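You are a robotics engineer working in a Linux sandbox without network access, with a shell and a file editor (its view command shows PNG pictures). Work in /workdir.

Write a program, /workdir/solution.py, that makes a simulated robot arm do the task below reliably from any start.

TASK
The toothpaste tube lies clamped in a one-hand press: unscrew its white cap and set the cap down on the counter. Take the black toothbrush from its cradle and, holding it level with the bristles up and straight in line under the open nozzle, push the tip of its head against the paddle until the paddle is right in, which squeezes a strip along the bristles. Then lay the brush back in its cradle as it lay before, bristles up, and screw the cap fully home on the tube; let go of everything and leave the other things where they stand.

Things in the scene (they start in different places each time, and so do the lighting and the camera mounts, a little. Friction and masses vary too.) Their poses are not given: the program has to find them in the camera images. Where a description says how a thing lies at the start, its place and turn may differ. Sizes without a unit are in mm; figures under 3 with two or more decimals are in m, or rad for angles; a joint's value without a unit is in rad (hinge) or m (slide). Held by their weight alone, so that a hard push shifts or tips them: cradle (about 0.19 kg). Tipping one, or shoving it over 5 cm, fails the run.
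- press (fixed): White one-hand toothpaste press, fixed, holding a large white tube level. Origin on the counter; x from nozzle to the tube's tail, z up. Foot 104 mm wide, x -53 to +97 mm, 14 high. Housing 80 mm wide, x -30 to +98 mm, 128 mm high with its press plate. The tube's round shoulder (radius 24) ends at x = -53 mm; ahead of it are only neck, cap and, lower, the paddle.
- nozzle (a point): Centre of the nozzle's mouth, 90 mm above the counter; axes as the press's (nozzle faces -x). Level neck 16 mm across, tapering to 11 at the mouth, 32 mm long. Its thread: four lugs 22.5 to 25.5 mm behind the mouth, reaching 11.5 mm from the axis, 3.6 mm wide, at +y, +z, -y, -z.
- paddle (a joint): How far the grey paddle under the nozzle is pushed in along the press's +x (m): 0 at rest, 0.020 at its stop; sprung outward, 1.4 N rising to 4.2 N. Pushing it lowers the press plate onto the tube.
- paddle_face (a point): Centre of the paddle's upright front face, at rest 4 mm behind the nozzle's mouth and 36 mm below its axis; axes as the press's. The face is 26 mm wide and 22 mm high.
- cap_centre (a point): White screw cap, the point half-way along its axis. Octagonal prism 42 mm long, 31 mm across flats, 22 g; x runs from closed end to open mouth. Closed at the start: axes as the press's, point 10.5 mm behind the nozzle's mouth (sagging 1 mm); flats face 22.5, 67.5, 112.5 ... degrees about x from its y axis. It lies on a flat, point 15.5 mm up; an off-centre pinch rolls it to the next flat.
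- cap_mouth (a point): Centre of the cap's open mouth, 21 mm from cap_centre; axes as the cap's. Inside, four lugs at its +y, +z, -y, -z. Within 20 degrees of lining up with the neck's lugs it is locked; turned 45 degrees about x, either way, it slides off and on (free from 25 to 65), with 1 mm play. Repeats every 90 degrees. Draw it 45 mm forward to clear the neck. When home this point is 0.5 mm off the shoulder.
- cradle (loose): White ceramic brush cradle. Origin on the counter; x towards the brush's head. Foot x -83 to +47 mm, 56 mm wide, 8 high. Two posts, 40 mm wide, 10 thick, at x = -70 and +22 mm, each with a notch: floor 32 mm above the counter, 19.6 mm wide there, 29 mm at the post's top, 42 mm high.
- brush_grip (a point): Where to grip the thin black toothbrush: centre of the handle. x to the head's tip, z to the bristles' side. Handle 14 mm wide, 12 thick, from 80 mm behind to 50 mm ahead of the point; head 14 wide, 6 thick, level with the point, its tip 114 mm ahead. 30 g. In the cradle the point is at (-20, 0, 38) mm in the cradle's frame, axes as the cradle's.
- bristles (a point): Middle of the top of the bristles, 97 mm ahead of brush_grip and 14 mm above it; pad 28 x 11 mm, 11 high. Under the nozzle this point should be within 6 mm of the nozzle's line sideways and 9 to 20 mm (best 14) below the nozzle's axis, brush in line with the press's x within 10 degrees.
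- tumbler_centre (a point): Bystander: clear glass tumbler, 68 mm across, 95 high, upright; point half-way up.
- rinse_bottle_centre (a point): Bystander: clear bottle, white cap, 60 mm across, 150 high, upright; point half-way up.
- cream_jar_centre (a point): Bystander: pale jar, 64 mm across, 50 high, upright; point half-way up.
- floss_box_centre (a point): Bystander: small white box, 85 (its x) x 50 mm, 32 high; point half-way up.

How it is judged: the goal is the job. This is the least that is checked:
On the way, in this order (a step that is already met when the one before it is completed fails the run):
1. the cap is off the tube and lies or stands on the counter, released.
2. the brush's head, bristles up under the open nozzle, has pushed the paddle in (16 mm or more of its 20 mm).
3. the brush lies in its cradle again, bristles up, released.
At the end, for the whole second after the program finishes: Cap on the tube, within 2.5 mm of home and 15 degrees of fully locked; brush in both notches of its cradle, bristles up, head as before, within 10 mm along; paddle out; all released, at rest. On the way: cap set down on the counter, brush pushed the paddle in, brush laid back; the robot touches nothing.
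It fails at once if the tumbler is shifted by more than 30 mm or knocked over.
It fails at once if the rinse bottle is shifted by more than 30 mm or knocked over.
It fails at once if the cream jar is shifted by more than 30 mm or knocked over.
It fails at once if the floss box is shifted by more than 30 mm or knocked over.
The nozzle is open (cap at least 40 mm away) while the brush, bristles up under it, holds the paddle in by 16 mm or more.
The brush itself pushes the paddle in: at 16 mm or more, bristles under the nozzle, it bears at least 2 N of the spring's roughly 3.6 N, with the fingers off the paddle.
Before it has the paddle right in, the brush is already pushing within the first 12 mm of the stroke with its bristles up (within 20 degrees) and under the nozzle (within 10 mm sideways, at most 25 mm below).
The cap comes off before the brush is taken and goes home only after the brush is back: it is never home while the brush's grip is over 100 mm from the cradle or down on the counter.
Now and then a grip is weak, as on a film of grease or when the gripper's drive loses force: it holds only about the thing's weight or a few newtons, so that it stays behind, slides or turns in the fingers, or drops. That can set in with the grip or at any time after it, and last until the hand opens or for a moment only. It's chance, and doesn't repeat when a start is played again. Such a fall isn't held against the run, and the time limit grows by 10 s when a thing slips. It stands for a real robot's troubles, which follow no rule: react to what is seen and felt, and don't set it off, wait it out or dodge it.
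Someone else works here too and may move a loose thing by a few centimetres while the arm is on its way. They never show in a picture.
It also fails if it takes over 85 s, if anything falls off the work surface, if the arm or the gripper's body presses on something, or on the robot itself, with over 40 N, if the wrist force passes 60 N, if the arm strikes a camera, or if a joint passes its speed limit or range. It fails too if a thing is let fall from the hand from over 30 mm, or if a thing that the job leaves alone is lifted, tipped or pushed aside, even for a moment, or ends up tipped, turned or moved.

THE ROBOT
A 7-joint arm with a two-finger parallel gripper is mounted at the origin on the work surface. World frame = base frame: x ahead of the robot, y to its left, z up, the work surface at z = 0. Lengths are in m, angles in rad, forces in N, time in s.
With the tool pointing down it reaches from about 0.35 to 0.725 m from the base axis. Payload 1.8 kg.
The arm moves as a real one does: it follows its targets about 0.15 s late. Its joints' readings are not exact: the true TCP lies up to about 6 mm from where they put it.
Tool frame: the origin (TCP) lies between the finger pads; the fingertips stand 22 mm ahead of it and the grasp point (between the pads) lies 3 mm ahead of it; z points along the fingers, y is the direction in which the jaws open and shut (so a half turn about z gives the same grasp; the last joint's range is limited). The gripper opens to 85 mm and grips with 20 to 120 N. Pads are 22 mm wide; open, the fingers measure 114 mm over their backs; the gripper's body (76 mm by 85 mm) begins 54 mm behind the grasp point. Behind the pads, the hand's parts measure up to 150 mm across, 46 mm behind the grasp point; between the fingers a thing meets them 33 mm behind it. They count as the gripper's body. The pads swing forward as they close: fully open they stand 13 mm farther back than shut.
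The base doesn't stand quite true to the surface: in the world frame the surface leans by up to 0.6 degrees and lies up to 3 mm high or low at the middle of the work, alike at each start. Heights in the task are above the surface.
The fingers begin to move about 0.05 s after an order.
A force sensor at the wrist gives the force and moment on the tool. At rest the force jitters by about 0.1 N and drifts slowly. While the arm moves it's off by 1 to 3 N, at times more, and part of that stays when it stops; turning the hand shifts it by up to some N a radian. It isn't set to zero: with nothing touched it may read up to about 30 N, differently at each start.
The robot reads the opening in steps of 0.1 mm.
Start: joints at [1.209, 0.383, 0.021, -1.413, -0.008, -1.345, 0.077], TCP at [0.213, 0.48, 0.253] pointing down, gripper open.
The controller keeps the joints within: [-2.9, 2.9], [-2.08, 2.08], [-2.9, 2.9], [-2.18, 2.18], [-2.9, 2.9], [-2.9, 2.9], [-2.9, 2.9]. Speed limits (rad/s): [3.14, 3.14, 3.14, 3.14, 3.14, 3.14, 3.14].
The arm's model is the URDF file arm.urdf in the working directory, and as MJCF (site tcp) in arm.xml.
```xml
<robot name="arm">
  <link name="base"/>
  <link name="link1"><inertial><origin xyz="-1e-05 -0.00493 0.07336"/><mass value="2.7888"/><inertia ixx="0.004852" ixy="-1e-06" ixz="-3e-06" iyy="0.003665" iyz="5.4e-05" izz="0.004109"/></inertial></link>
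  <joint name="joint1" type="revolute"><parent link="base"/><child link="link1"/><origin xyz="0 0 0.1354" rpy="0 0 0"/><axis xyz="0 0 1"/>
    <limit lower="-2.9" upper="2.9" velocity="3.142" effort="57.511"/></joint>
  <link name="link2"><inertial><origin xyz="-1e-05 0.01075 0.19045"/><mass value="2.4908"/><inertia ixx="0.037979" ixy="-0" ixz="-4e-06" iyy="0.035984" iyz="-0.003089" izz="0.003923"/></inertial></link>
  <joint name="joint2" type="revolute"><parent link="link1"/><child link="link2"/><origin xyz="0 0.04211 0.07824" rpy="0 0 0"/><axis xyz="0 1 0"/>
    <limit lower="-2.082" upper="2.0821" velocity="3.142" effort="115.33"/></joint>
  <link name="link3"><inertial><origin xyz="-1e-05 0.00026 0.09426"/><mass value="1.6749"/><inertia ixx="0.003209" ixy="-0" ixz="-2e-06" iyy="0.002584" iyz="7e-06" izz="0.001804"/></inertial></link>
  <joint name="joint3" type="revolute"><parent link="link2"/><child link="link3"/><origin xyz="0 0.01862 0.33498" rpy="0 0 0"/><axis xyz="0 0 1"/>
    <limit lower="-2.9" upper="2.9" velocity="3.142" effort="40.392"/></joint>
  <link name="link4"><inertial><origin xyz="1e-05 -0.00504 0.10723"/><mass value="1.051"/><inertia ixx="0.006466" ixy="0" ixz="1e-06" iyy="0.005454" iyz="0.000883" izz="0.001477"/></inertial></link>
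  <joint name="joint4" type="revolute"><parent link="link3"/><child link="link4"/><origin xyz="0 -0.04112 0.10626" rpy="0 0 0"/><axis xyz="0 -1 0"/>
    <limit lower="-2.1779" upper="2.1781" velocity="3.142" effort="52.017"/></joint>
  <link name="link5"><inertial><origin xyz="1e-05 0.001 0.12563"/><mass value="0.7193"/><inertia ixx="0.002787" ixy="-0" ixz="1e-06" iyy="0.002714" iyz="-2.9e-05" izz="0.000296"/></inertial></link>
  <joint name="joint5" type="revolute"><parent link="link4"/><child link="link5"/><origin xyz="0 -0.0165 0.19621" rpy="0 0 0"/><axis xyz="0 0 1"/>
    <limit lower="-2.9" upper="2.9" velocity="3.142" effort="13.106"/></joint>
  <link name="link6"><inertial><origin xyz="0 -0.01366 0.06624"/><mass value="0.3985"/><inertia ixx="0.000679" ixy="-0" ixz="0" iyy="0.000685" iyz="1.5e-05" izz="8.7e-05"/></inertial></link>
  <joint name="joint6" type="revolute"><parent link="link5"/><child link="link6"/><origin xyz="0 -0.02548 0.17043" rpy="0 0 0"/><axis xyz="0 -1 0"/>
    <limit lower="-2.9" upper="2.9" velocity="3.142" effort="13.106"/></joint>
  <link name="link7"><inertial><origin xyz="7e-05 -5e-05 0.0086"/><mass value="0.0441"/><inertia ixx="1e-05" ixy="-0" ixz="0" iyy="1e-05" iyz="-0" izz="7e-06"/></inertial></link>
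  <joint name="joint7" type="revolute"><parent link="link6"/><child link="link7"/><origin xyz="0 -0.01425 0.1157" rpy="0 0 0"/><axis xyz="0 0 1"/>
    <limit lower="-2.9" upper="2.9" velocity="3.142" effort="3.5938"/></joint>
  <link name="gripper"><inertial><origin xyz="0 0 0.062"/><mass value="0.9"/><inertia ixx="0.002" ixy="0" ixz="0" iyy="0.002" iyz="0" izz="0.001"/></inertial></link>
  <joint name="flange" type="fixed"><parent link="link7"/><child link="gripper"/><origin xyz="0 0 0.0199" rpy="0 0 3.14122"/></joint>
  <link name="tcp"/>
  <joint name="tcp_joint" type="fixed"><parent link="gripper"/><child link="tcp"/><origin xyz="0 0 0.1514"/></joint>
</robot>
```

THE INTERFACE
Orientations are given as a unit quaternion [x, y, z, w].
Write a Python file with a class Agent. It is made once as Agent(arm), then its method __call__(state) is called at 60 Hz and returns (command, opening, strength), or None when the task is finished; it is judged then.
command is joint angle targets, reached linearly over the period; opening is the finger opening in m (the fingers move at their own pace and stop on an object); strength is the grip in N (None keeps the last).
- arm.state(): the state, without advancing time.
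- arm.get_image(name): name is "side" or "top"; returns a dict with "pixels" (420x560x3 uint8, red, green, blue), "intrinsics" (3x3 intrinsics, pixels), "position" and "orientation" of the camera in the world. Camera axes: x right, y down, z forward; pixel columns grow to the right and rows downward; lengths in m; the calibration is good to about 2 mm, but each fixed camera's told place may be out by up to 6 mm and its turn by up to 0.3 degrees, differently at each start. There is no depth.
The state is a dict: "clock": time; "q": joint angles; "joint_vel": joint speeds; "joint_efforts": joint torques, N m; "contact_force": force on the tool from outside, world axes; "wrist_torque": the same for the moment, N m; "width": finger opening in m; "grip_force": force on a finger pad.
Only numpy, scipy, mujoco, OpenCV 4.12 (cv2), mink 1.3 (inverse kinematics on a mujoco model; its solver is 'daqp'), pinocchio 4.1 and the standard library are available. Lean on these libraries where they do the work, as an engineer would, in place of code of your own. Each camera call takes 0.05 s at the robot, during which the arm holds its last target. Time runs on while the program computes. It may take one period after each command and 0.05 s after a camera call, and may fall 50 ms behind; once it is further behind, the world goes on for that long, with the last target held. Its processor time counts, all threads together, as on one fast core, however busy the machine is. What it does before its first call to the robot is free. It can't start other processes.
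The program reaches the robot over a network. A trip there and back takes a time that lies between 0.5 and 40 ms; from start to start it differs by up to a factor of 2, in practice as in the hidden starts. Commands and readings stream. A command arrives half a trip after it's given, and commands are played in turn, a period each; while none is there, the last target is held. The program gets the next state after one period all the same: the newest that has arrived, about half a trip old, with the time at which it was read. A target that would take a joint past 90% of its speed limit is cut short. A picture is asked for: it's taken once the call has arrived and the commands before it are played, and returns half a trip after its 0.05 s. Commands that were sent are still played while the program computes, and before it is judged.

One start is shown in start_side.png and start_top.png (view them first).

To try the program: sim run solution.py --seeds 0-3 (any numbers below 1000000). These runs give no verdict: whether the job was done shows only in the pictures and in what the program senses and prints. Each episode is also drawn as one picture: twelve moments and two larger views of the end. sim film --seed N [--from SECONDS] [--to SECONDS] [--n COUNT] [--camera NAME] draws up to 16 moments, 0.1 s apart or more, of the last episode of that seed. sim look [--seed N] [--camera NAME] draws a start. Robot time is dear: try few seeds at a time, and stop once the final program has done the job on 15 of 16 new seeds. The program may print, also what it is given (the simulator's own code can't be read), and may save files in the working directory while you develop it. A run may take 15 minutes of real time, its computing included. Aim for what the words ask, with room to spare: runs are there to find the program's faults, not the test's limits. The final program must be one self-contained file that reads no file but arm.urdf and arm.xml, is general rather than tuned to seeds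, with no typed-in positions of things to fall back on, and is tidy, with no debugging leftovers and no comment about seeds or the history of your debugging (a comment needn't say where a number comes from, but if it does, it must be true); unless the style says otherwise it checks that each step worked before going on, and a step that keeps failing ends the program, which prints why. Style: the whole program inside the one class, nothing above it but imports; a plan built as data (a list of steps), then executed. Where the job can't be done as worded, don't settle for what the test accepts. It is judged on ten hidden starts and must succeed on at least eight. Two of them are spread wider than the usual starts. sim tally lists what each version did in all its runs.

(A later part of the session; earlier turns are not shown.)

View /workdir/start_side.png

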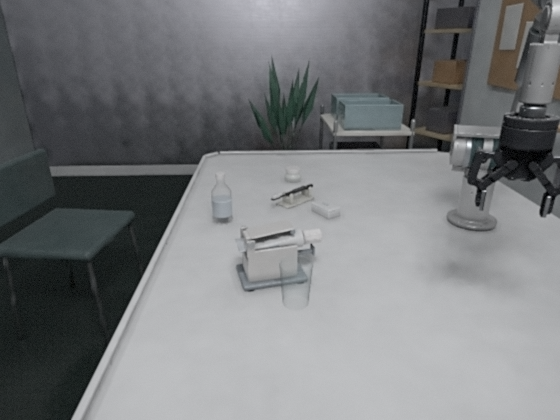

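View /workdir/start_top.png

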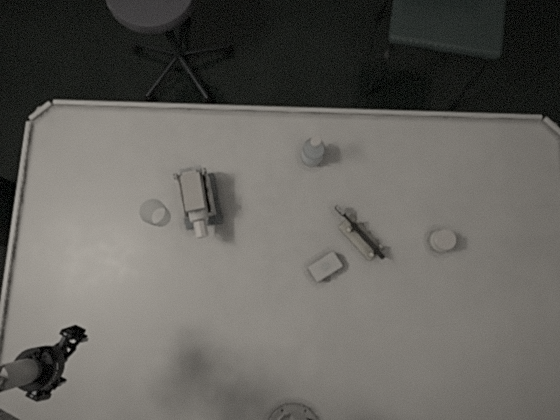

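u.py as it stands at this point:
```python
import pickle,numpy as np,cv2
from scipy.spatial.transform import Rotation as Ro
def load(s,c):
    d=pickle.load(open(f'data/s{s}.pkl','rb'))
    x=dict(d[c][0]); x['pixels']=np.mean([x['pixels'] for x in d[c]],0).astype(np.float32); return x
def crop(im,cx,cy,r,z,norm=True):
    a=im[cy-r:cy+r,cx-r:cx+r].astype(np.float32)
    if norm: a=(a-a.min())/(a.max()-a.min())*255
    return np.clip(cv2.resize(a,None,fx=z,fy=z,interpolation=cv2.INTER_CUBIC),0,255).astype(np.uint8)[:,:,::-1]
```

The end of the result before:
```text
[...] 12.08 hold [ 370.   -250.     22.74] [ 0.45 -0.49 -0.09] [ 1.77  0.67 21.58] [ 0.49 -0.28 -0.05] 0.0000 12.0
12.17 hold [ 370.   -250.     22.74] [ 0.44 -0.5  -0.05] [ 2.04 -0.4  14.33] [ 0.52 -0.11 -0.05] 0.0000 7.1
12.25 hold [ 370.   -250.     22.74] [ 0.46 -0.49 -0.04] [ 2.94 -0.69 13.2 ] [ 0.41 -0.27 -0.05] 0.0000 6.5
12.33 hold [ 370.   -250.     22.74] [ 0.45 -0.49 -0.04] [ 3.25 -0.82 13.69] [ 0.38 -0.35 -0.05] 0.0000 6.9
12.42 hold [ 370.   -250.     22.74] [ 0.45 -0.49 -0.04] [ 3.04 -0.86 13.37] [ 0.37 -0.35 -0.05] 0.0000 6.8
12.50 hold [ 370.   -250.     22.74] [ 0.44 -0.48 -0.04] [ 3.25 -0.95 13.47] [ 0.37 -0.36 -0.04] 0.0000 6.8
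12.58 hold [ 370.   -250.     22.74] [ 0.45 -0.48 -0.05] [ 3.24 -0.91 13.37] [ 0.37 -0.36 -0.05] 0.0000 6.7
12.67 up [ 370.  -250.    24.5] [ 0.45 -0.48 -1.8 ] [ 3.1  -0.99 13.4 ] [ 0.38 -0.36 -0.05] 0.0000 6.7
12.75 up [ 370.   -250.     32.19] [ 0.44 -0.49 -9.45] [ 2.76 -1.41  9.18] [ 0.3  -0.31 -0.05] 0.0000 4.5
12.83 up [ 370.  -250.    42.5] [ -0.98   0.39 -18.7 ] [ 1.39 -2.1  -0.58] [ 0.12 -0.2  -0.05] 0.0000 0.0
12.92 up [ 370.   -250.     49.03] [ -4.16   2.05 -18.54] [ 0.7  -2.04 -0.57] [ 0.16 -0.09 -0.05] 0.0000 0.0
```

```bash
cd /workdir; cat > v.py <<'E'
import numpy as np, cv2, itertools, time
from scipy.spatial import ConvexHull
from scipy.spatial.transform import Rotation
from scipy.optimize import minimize
from u import load, crop
def box(x0,x1,y0,y1,z0,z1): return np.array(list(itertools.product((x0,x1),(y0,y1),(z0,z1))),float)
def rod(x0,x1,r,z,n=8):
    a=np.arange(n)*2*np.pi/n
    return np.array([(x,r*np.cos(t),z+r*np.sin(t)) for x in(x0,x1) for t in a])
def shape(parts,step=4):
    rows=[];solids=[]
    for i,(v,w,dark) in enumerate(parts):
        v=np.asarray(v)*1e-3; h=ConvexHull(v); solids.append(np.unique(h.equations.round(7),axis=0))
        for f,nb in enumerate(h.neighbors):
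            for k,g in enumerate(nb):
                n1,n2=h.equations[f,:3],h.equations[g,:3]
                if g<f or n1@n2>.999 or not w: continue
                a,b=v[np.delete(h.simplices[f],k)]; L=np.linalg.norm(b-a); n=max(1,round(L*1e3/step))
                for u in (np.arange(n)+.5)/n: rows.append(np.r_[a+(b-a)*u,(b-a)/L,n1,n2,w*L/n,dark])
    return np.array(rows),solids
def pose(x=0,y=0,z=0,yaw=0,pitch=0,roll=0):
    T=np.eye(4);T[:3,:3]=Rotation.from_euler('ZYX',[yaw,pitch,roll]).as_matrix();T[:3,3]=x,y,z;return T
def view(d,sig=.6):
    R=Rotation.from_quat(d['orientation']).as_matrix(); P=d['intrinsics']@np.c_[R.T,-R.T@d['position']]
    g=d['pixels'].mean(2).astype(np.float32); g=cv2.GaussianBlur(g,(0,0),sig)
    bg=cv2.blur(cv2.medianBlur(g.astype(np.uint8),41).astype(np.float32),(15,15))+5
    G=np.dstack([cv2.Scharr(g,-1,1,0),cv2.Scharr(g,-1,0,1)])/32/bg[...,None]
    return dict(P=P,eye=d['position'],G=G,rel=g/bg,px=d['pixels'])
def proj(V,p):
    h=p@V['P'][:,:3].T+V['P'][:,3]; return h[...,:2]/h[...,2:]
def outline(S,V,T):
    rows,solids=S; R,t=T[:3,:3],T[:3,3]; ray=(V['eye']-t)@R-rows[:,:3]
    a=(rows[:,6:9]*ray).sum(1)>0; b=(rows[:,9:12]*ray).sum(1)>0
    rim=a^b; crease=a&b&((rows[:,6:9]*rows[:,9:12]).sum(1)<.8)&(rows[:,13]==0)
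    keep=rim|crease; rows,ray,rim=rows[keep],ray[keep],rim[keep]
    ok=np.ones(len(rows),bool); p=rows[:,:3]+2e-4*(rows[:,6:9]+rows[:,9:12])
    for E in solids:
        den=ray@E[:,:3].T+1e-12; s=-(p@E[:,:3].T+E[:,3])/den
        ok&=np.where(den<0,s,0).max(1).clip(0)>=np.where(den>0,s,1).min(1)
    rows,rim=rows[ok],rim[ok]; p=rows[:,:3]@R.T+t; uv=proj(V,p)
    tg=(proj(V,p+1e-3*rows[:,3:6]@R.T)-uv); L=np.linalg.norm(tg,axis=1)+1e-9; n=tg[:,::-1]*[1,-1]/L[:,None]
    out=proj(V,p+1e-3*(rows[:,6:9]+rows[:,9:12])@R.T)-uv; n*=np.where((n*out).sum(1)<0,-1,1)[:,None]
    w=rows[:,12]*L*np.where(rim,1,.4)
    return rows[:,:3],n.astype(np.float32),(w/w.sum()).astype(np.float32),rows[:,13].astype(np.float32)
def score(V,O,uv):
    _,n,w,dark=O
    g=cv2.remap(V['G'],uv.astype(np.float32).reshape(-1,len(w),2),None,cv2.INTER_LINEAR)
    a=g[...,0]*n[:,0]+g[...,1]*n[:,1]; c=g[...,0]*n[:,1]-g[...,1]*n[:,0]
    k=np.where(dark>0,dark,np.float32(.03))
    return (np.where(dark>0,a,np.abs(a))/(k+np.abs(a)+np.abs(c)))@w
def search(S,V,cells,rots,z,half=.05,step=.004):
    g=np.arange(-half,half+1e-6,step); off=np.stack(np.meshgrid(g,g,[0.]),-1).reshape(-1,3); res=[]
    for c in cells:
        c=np.r_[c,z]; sh=(proj(V,c+off)-proj(V,c)).astype(np.float32)
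        for r in rots:
            T=pose(*c,*r); O=outline(S,V,T); uv=proj(V,O[0]@T[:3,:3].T+c).astype(np.float32)
            s=score(V,O,sh[:,None]+uv); i=s.argmax(); T[:3,3]+=off[i]; res.append((s[i],T))
    res.sort(key=lambda r:-r[0]); return res
def refine(S,Vs,T,axes=(0,1,3),sc=(.003,.003,.03)):
    Os=[outline(S,V,T) for V in Vs]
    def at(x):
        d=np.zeros(6); d[list(axes)]=x*sc; return T@pose(*d)
    def f(x):
        M=at(x); return -np.mean([score(V,O,proj(V,O[0]@M[:3,:3].T+M[:3,3]))[0] for V,O in zip(Vs,Os)])
    n=len(axes); r=minimize(f,np.zeros(n),method='Nelder-Mead',options=dict(initial_simplex=np.vstack([np.zeros(n),np.eye(n)]),xatol=.03,fatol=1e-3))
    return -r.fun,at(r.x)
def draw(S,V,T,r=48,z=5):
    O=outline(S,V,T); uv=proj(V,O[0]@T[:3,:3].T+T[:3,3]); c=((uv.max(0)+uv.min(0))/2).astype(int)
    im=crop(V['px'],c[0],c[1],r,z).copy()
    for p in (uv-c+r+.5)*z-.5: cv2.circle(im,tuple(np.round(p).astype(int).tolist()),1,(0,0,255),-1)
    return im
def press(p=(27,-30,128,82,114,85,90,33),step=4):
    pw,px0,pz0,px1,pz1,wz,wx,wi=p
    plate=[(x,y,z-d) for x,z in((px0,pz0),(px1,pz1)) for y in(-pw,pw) for d in(0,4)]
    return shape([(box(-53,97,-52,52,4,14),1,.05),(box(-30,wx,wi,40,14.5,wz),1,0),(box(-30,wx,-40,-wi,14.5,wz),1,0),(box(-29,wx,-wi,wi,14,66),0,0),(plate,1,0),
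      (rod(-53,-30,24,90,16),.5,0),(np.r_[rod(-30,-29,24,90,16),box(98,99,-33,33,89,91)],0,0),(rod(-95.5,-53.5,16.8,89),1,0),(box(-81,-78,-13,13,43,65),1,.05)],step)
def brush(step=4):
    return shape([(box(-80,50,-7,7,-6,6),1,.2),(box(50,82,-3.5,3.5,-3,3),1,.2),(box(82,114,-7,7,-3,3),1,.2),(box(83,111,-5.5,5.5,3,14),0,0)],step)
E
cat > t1.py <<'E'
from v import *
import pickle
PC,PF,BC,BF=press(step=14),press(),brush(10),brush(3)
out={};ims=[];ims2=[]
for s in range(24):
    V=view(load(s,'top'));W=view(load(s,'side'));t=time.process_time()
    cells=[(x,y) for x in(.55,.65) for y in np.arange(-.3,.31,.1)]
    r=search(PC,V,cells,[(a,) for a in np.radians(np.arange(-42,43,6))],0)
    sp,Tp=max((refine(PF,[V],T) for _,T in r[:3]),key=lambda r:r[0]); t1=time.process_time()-t
    far=[a for a,T in r if np.linalg.norm(T[:2,3]-Tp[:2,3])>.02][0]
    r2=search(BC,V,cells,[(a,) for a in np.radians(np.arange(-60,61,6))],.038)
    sb,Tb=refine(BF,[V],r2[0][1])
    ss,Ts=max((refine(PF,[W],Tp@pose(dx,0,dz),(0,2,3)) for dx in(-.008,0,.008) for dz in(-.008,0,.008)),key=lambda r:r[0])
    D=np.linalg.inv(Tp)@Ts
    yaw=lambda T:np.degrees(np.arctan2(T[1,0],T[0,0]))
    print(s,'%.2f %.2f/%.2f t%.2f'%(sp,r[0][0],far,t1),Tp[:2,3].round(3),round(yaw(Tp),1),'| %.2f'%sb,Tb[:2,3].round(3),round(yaw(Tb),1),'| side %.2f'%ss,(D[:3,3]*1e3).round(1),round(yaw(D),1))
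    out[s]=(Tp,Ts,Tb)
    if s<8: ims+=[draw(PF,V,Tp),draw(PF,W,Ts)]
pickle.dump(out,open('data/fits.pkl','wb'))
cv2.imwrite('pics/z.png',np.vstack([np.hstack(ims[i:i+4]) for i in range(0,16,4)]))
E
OMP_NUM_THREADS=1 python t1.py
```

View /workdir/pics/z.png

```text
0 0.58 0.54/0.38 t0.62 [0.663 0.137] -20.7 | 0.37 [ 0.573 -0.203] 21.3 | side 0.43 [-7.8 -0.  -3.1] 2.7
1 0.55 0.54/0.33 t0.58 [ 0.577 -0.294] 19.3 | 0.36 [0.598 0.177] -8.6 | side 0.43 [ 3.3 -0.   3.8] 3.0
2 0.55 0.55/0.37 t0.59 [0.643 0.272] -16.5 | 0.40 [ 0.602 -0.124] -41.0 | side 0.44 [-0.   0.  -1.5] -0.4
3 0.55 0.52/0.35 t0.61 [ 0.632 -0.27 ] 3.0 | 0.39 [0.572 0.249] -31.4 | side 0.45 [-1.9  0.   1.3] -1.7
4 0.53 0.55/0.31 t0.58 [0.65  0.128] -17.9 | 0.33 [ 0.601 -0.112] -30.0 | side 0.43 [ 1.4 -0.  -1.4] 0.3
5 0.53 0.53/0.32 t0.61 [ 0.531 -0.284] -6.7 | 0.35 [0.591 0.297] -42.2 | side 0.44 [ 1.6  0.  -3.2] 1.0
6 0.49 0.46/0.34 t0.61 [0.571 0.251] -5.5 | 0.30 [ 0.5   -0.136] -14.9 | side 0.47 [-2.6  0.   0.8] 0.7
7 0.56 0.56/0.30 t0.64 [ 0.51  -0.228] -11.6 | 0.32 [0.645 0.103] 29.5 | side 0.44 [ 0.5  0.  -1. ] 0.1
8 0.53 0.51/0.30 t0.62 [0.53  0.189] 12.0 | 0.41 [ 0.556 -0.215] -11.7 | side 0.44 [-4.4 -0.   5.7] -1.3
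9 0.54 0.55/0.30 t0.63 [ 0.537 -0.233] 12.0 | 0.36 [0.57  0.195] 38.0 | side 0.41 [ -0.8  -0.  -12.7] 2.7
10 0.55 0.53/0.42 t0.66 [0.621 0.092] -16.0 | 0.36 [ 0.574 -0.207] 31.5 | side 0.42 [ 0.3  0.  -7.4] 2.2
11 0.52 0.50/0.31 t0.66 [0.53  0.288] -22.2 | 0.22 [0.549 0.27 ] -18.1 | side 0.40 [12.5 -0.   2.6] -0.7
12 0.57 0.56/0.37 t0.65 [ 0.503 -0.181] -12.7 | 0.34 [0.556 0.159] -36.4 | side 0.44 [ 9.8 -0.   2.2] -1.5
13 0.54 0.51/0.31 t0.64 [ 0.54  -0.264] -8.8 | 0.34 [0.643 0.145] -46.0 | side 0.45 [-5.5  0.   6. ] -0.3
14 0.59 0.58/0.36 t0.66 [ 0.533 -0.109] 15.8 | 0.34 [0.555 0.109] 20.0 | side 0.46 [8. 0. 4.] -2.8
15 0.54 0.53/0.36 t0.57 [0.57  0.105] -19.4 | 0.25 [0.549 0.089] -20.3 | side 0.46 [-1.   0.  -3.4] 2.2
16 0.54 0.49/0.36 t0.58 [ 0.704 -0.118] -6.8 | 0.36 [0.58  0.069] 32.5 | side 0.40 [ 9.6 -0.  -2.7] -0.6
17 0.56 0.56/0.38 t0.58 [0.589 0.211] -5.7 | 0.34 [ 0.595 -0.189] 10.7 | side 0.47 [ 8.3 -0.   8.4] -0.2
18 0.57 0.55/0.37 t0.59 [ 0.561 -0.133] -17.5 | 0.37 [0.489 0.134] 6.5 | side 0.46 [ 1.8  0.  -8.2] -0.2
19 0.55 0.55/0.38 t0.57 [ 0.68  -0.092] -17.3 | 0.36 [0.521 0.303] 3.6 | side 0.41 [3. 0. 1.] -5.4
20 0.55 0.57/0.35 t0.57 [ 0.519 -0.168] 0.1 | 0.36 [0.612 0.107] 45.2 | side 0.46 [ 8.   0.  -3.5] 4.9
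21 0.55 0.52/0.34 t0.55 [0.689 0.152] -16.9 | 0.31 [ 0.53  -0.048] -35.6 | side 0.48 [-11.4   0.   -1.5] 1.3
22 0.57 0.57/0.47 t0.57 [ 0.613 -0.13 ] 6.1 | 0.33 [0.539 0.209] 30.5 | side 0.40 [-0.4  0.  -3.4] 5.3
23 0.54 0.51/0.38 t0.59 [0.643 0.256] -18.2 | 0.35 [ 0.591 -0.09 ] -26.1 | side 0.44 [ 1.6 -0.  -2. ] 2.9
```

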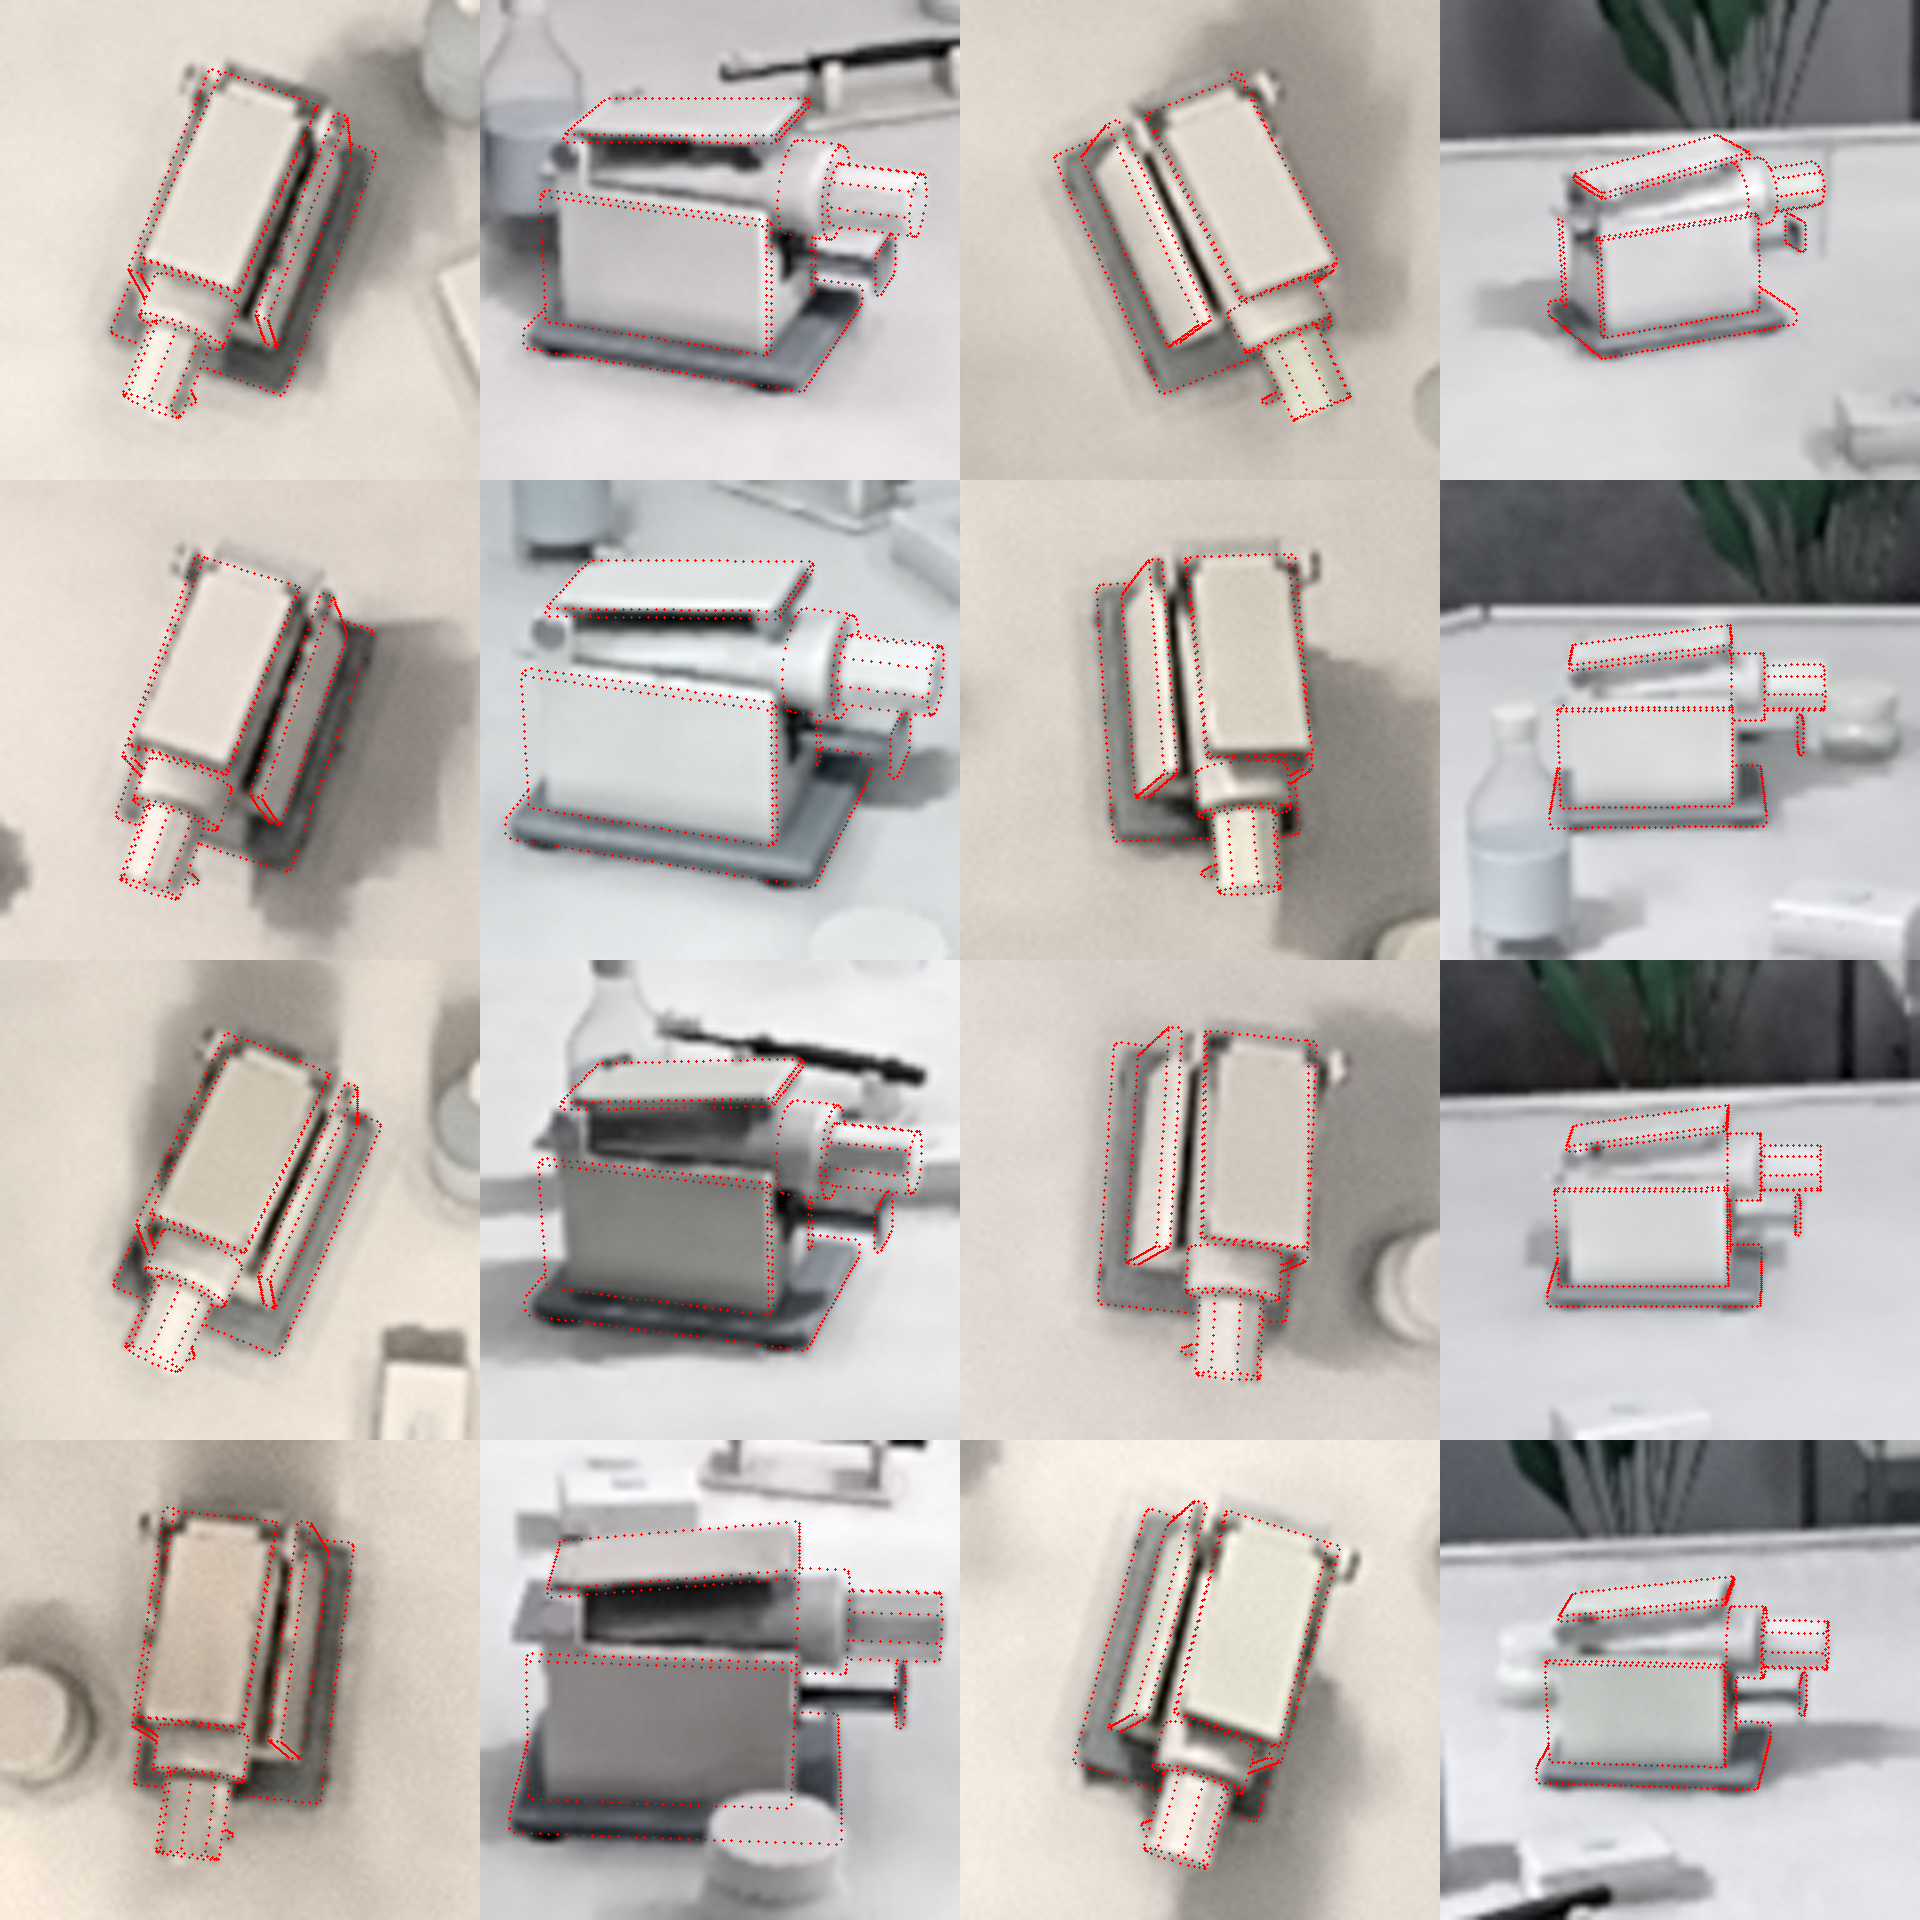

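```bash
cd /workdir; cat > t2.py <<'E'
from v import *
import pickle
F=pickle.load(open('data/fits.pkl','rb'))
Vs={s:(view(load(s,'top')),view(load(s,'side'))) for s in range(24)}
p=np.array([26,-30,128,78,114,85,82,33.])
def tot(p):
    S=press(p);t=0
    for s in Vs:
        for V,T in zip(Vs[s],F[s]):
            O=outline(S,V,T); t+=score(V,O,proj(V,O[0]@T[:3,:3].T+T[:3,3]))[0]
    return t/48
yaw=lambda T:np.degrees(np.arctan2(T[1,0],T[0,0]))
for it in range(3):
    S=press(p)
    for s in Vs: F[s]=(refine(S,[Vs[s][0]],F[s][0])[1],refine(S,[Vs[s][1]],F[s][1],(0,2,3))[1],F[s][2])
    for i in range(8):
        ds=np.array([-4,-2,-1,0,1,2,4])/(1+it); sc=[tot(p+np.eye(8)[i]*d) for d in ds]; p[i]+=ds[np.argmax(sc)]
    print(p,max(sc))
print([round(yaw(F[s][0]),1) for s in F]);print([round(yaw(F[s][1])-yaw(F[s][0]),1) for s in F])
E
OMP_NUM_THREADS=1 python t2.py | sed 's/np.float64//g'
python - <<'E'
import numpy as np,mujoco,mink
from scipy.spatial.transform import Rotation as Ro
np.set_printoptions(precision=2,suppress=True)
m=mujoco.MjModel.from_xml_path('arm.xml');c=mink.Configuration(m)
t=mink.FrameTask('tcp','site',1.,.3); po=mink.PostureTask(m,cost=[0,0,.02,0,0,0,0]); po.set_target(np.zeros(7))
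for p,r in [((.25,0,.07),0),((.28,0,.07),0),((.3,0,.07),0),((.33,0,.07),0),((.3,0,.03),0),((.33,0,.03),0),((.28,0,.12),0),((.65,0,.1),22),((.65,0,.1),-22),((.72,0,.12),0)]:
    c.update(np.array([0,.38,0,-1.4,0,-1.34,0]))
    t.set_target(mink.SE3.from_rotation_and_translation(mink.SO3.from_matrix(Ro.from_euler('x',180+r,degrees=True).as_matrix()),np.array(p)))
    for i in range(30): c.integrate_inplace(mink.solve_ik(c,[t,po],1.,'daqp',damping=1e-4),1.)
    print(p,c.q,np.linalg.norm(t.compute_error(c)).round(4),c.data.xpos[4],c.data.xpos[6])
E
```

```text
[ 25. -28. 129.  79. 116.  89.  80.  33.] 0.5180252
[ 24.  -27.  128.5  79.5 117.   89.5  80.   33.5] 0.53027755
[ 24.         -26.33333333 128.5         79.5        117.33333333
  89.83333333  80.          33.5       ] 0.53224987
[(-20.4), (18.8), (-17.4), (3.4), (-17.5), (-9.2), (-5.4), (-11.0), (11.1), (13.9), (-14.5), (-20.2), (-12.7), (-10.2), (15.6), (-19.5), (-6.7), (-5.8), (-18.2), (-17.6), (1.3), (-17.3), (6.6), (-16.3)]
[(1.8), (-0.0), (0.7), (-0.9), (0.0), (3.7), (0.6), (0.2), (0.0), (-0.7), (2.8), (-0.6), (-1.7), (1.4), (-1.3), (1.5), (-1.8), (0.9), (0.4), (-1.8), (-1.6), (1.6), (-0.2), (0.9)]
(0.25, 0, 0.07) [ 1.02  0.77 -1.28 -2.18  0.91 -0.99 -0.82] 0.0419 [0.1  0.26 0.56] [0.29 0.01 0.36]
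(0.28, 0, 0.07) [ 0.89  0.49 -0.95 -2.18  0.58 -0.77 -0.45] 0.0206 [0.08 0.16 0.62] [0.3  0.01 0.36]
(0.3, 0, 0.07) [ 0.69  0.37 -0.68 -2.18  0.36 -0.72 -0.23] 0.0142 [0.09 0.11 0.63] [0.31 0.01 0.36]
(0.33, 0, 0.07) [ 0.37  0.29 -0.3  -2.18  0.14 -0.69 -0.03] 0.006 [0.1  0.06 0.64] [0.33 0.01 0.36]
(0.3, 0, 0.03) [ 0.73  0.57 -0.79 -2.18  0.67 -0.67 -0.54] 0.0155 [0.14 0.17 0.6 ] [0.32 0.01 0.32]
(0.33, 0, 0.03) [ 0.46  0.44 -0.43 -2.18  0.33 -0.59 -0.22] 0.0076 [0.14 0.1  0.62] [0.34 0.01 0.32]
(0.28, 0, 0.12) [ 0.75  0.16 -0.65 -2.18  0.14 -0.85  0.01] 0.0175 [0.02 0.05 0.65] [0.29 0.01 0.41]
(0.65, 0, 0.1) [-0.11  0.82  0.   -1.13  0.4  -1.27 -0.25] 0.0 [ 0.32 -0.02  0.51] [ 0.65 -0.09  0.37]
(0.65, 0, 0.1) [ 0.21  0.82 -0.   -1.21 -0.4  -1.22  0.37] 0.0 [0.31 0.09 0.51] [0.64 0.12 0.36]
(0.72, 0, 0.12) [ 0.05  0.95  0.   -0.8  -0.   -1.39  0.05] 0.0 [0.36 0.04 0.47] [0.72 0.01 0.41]
```

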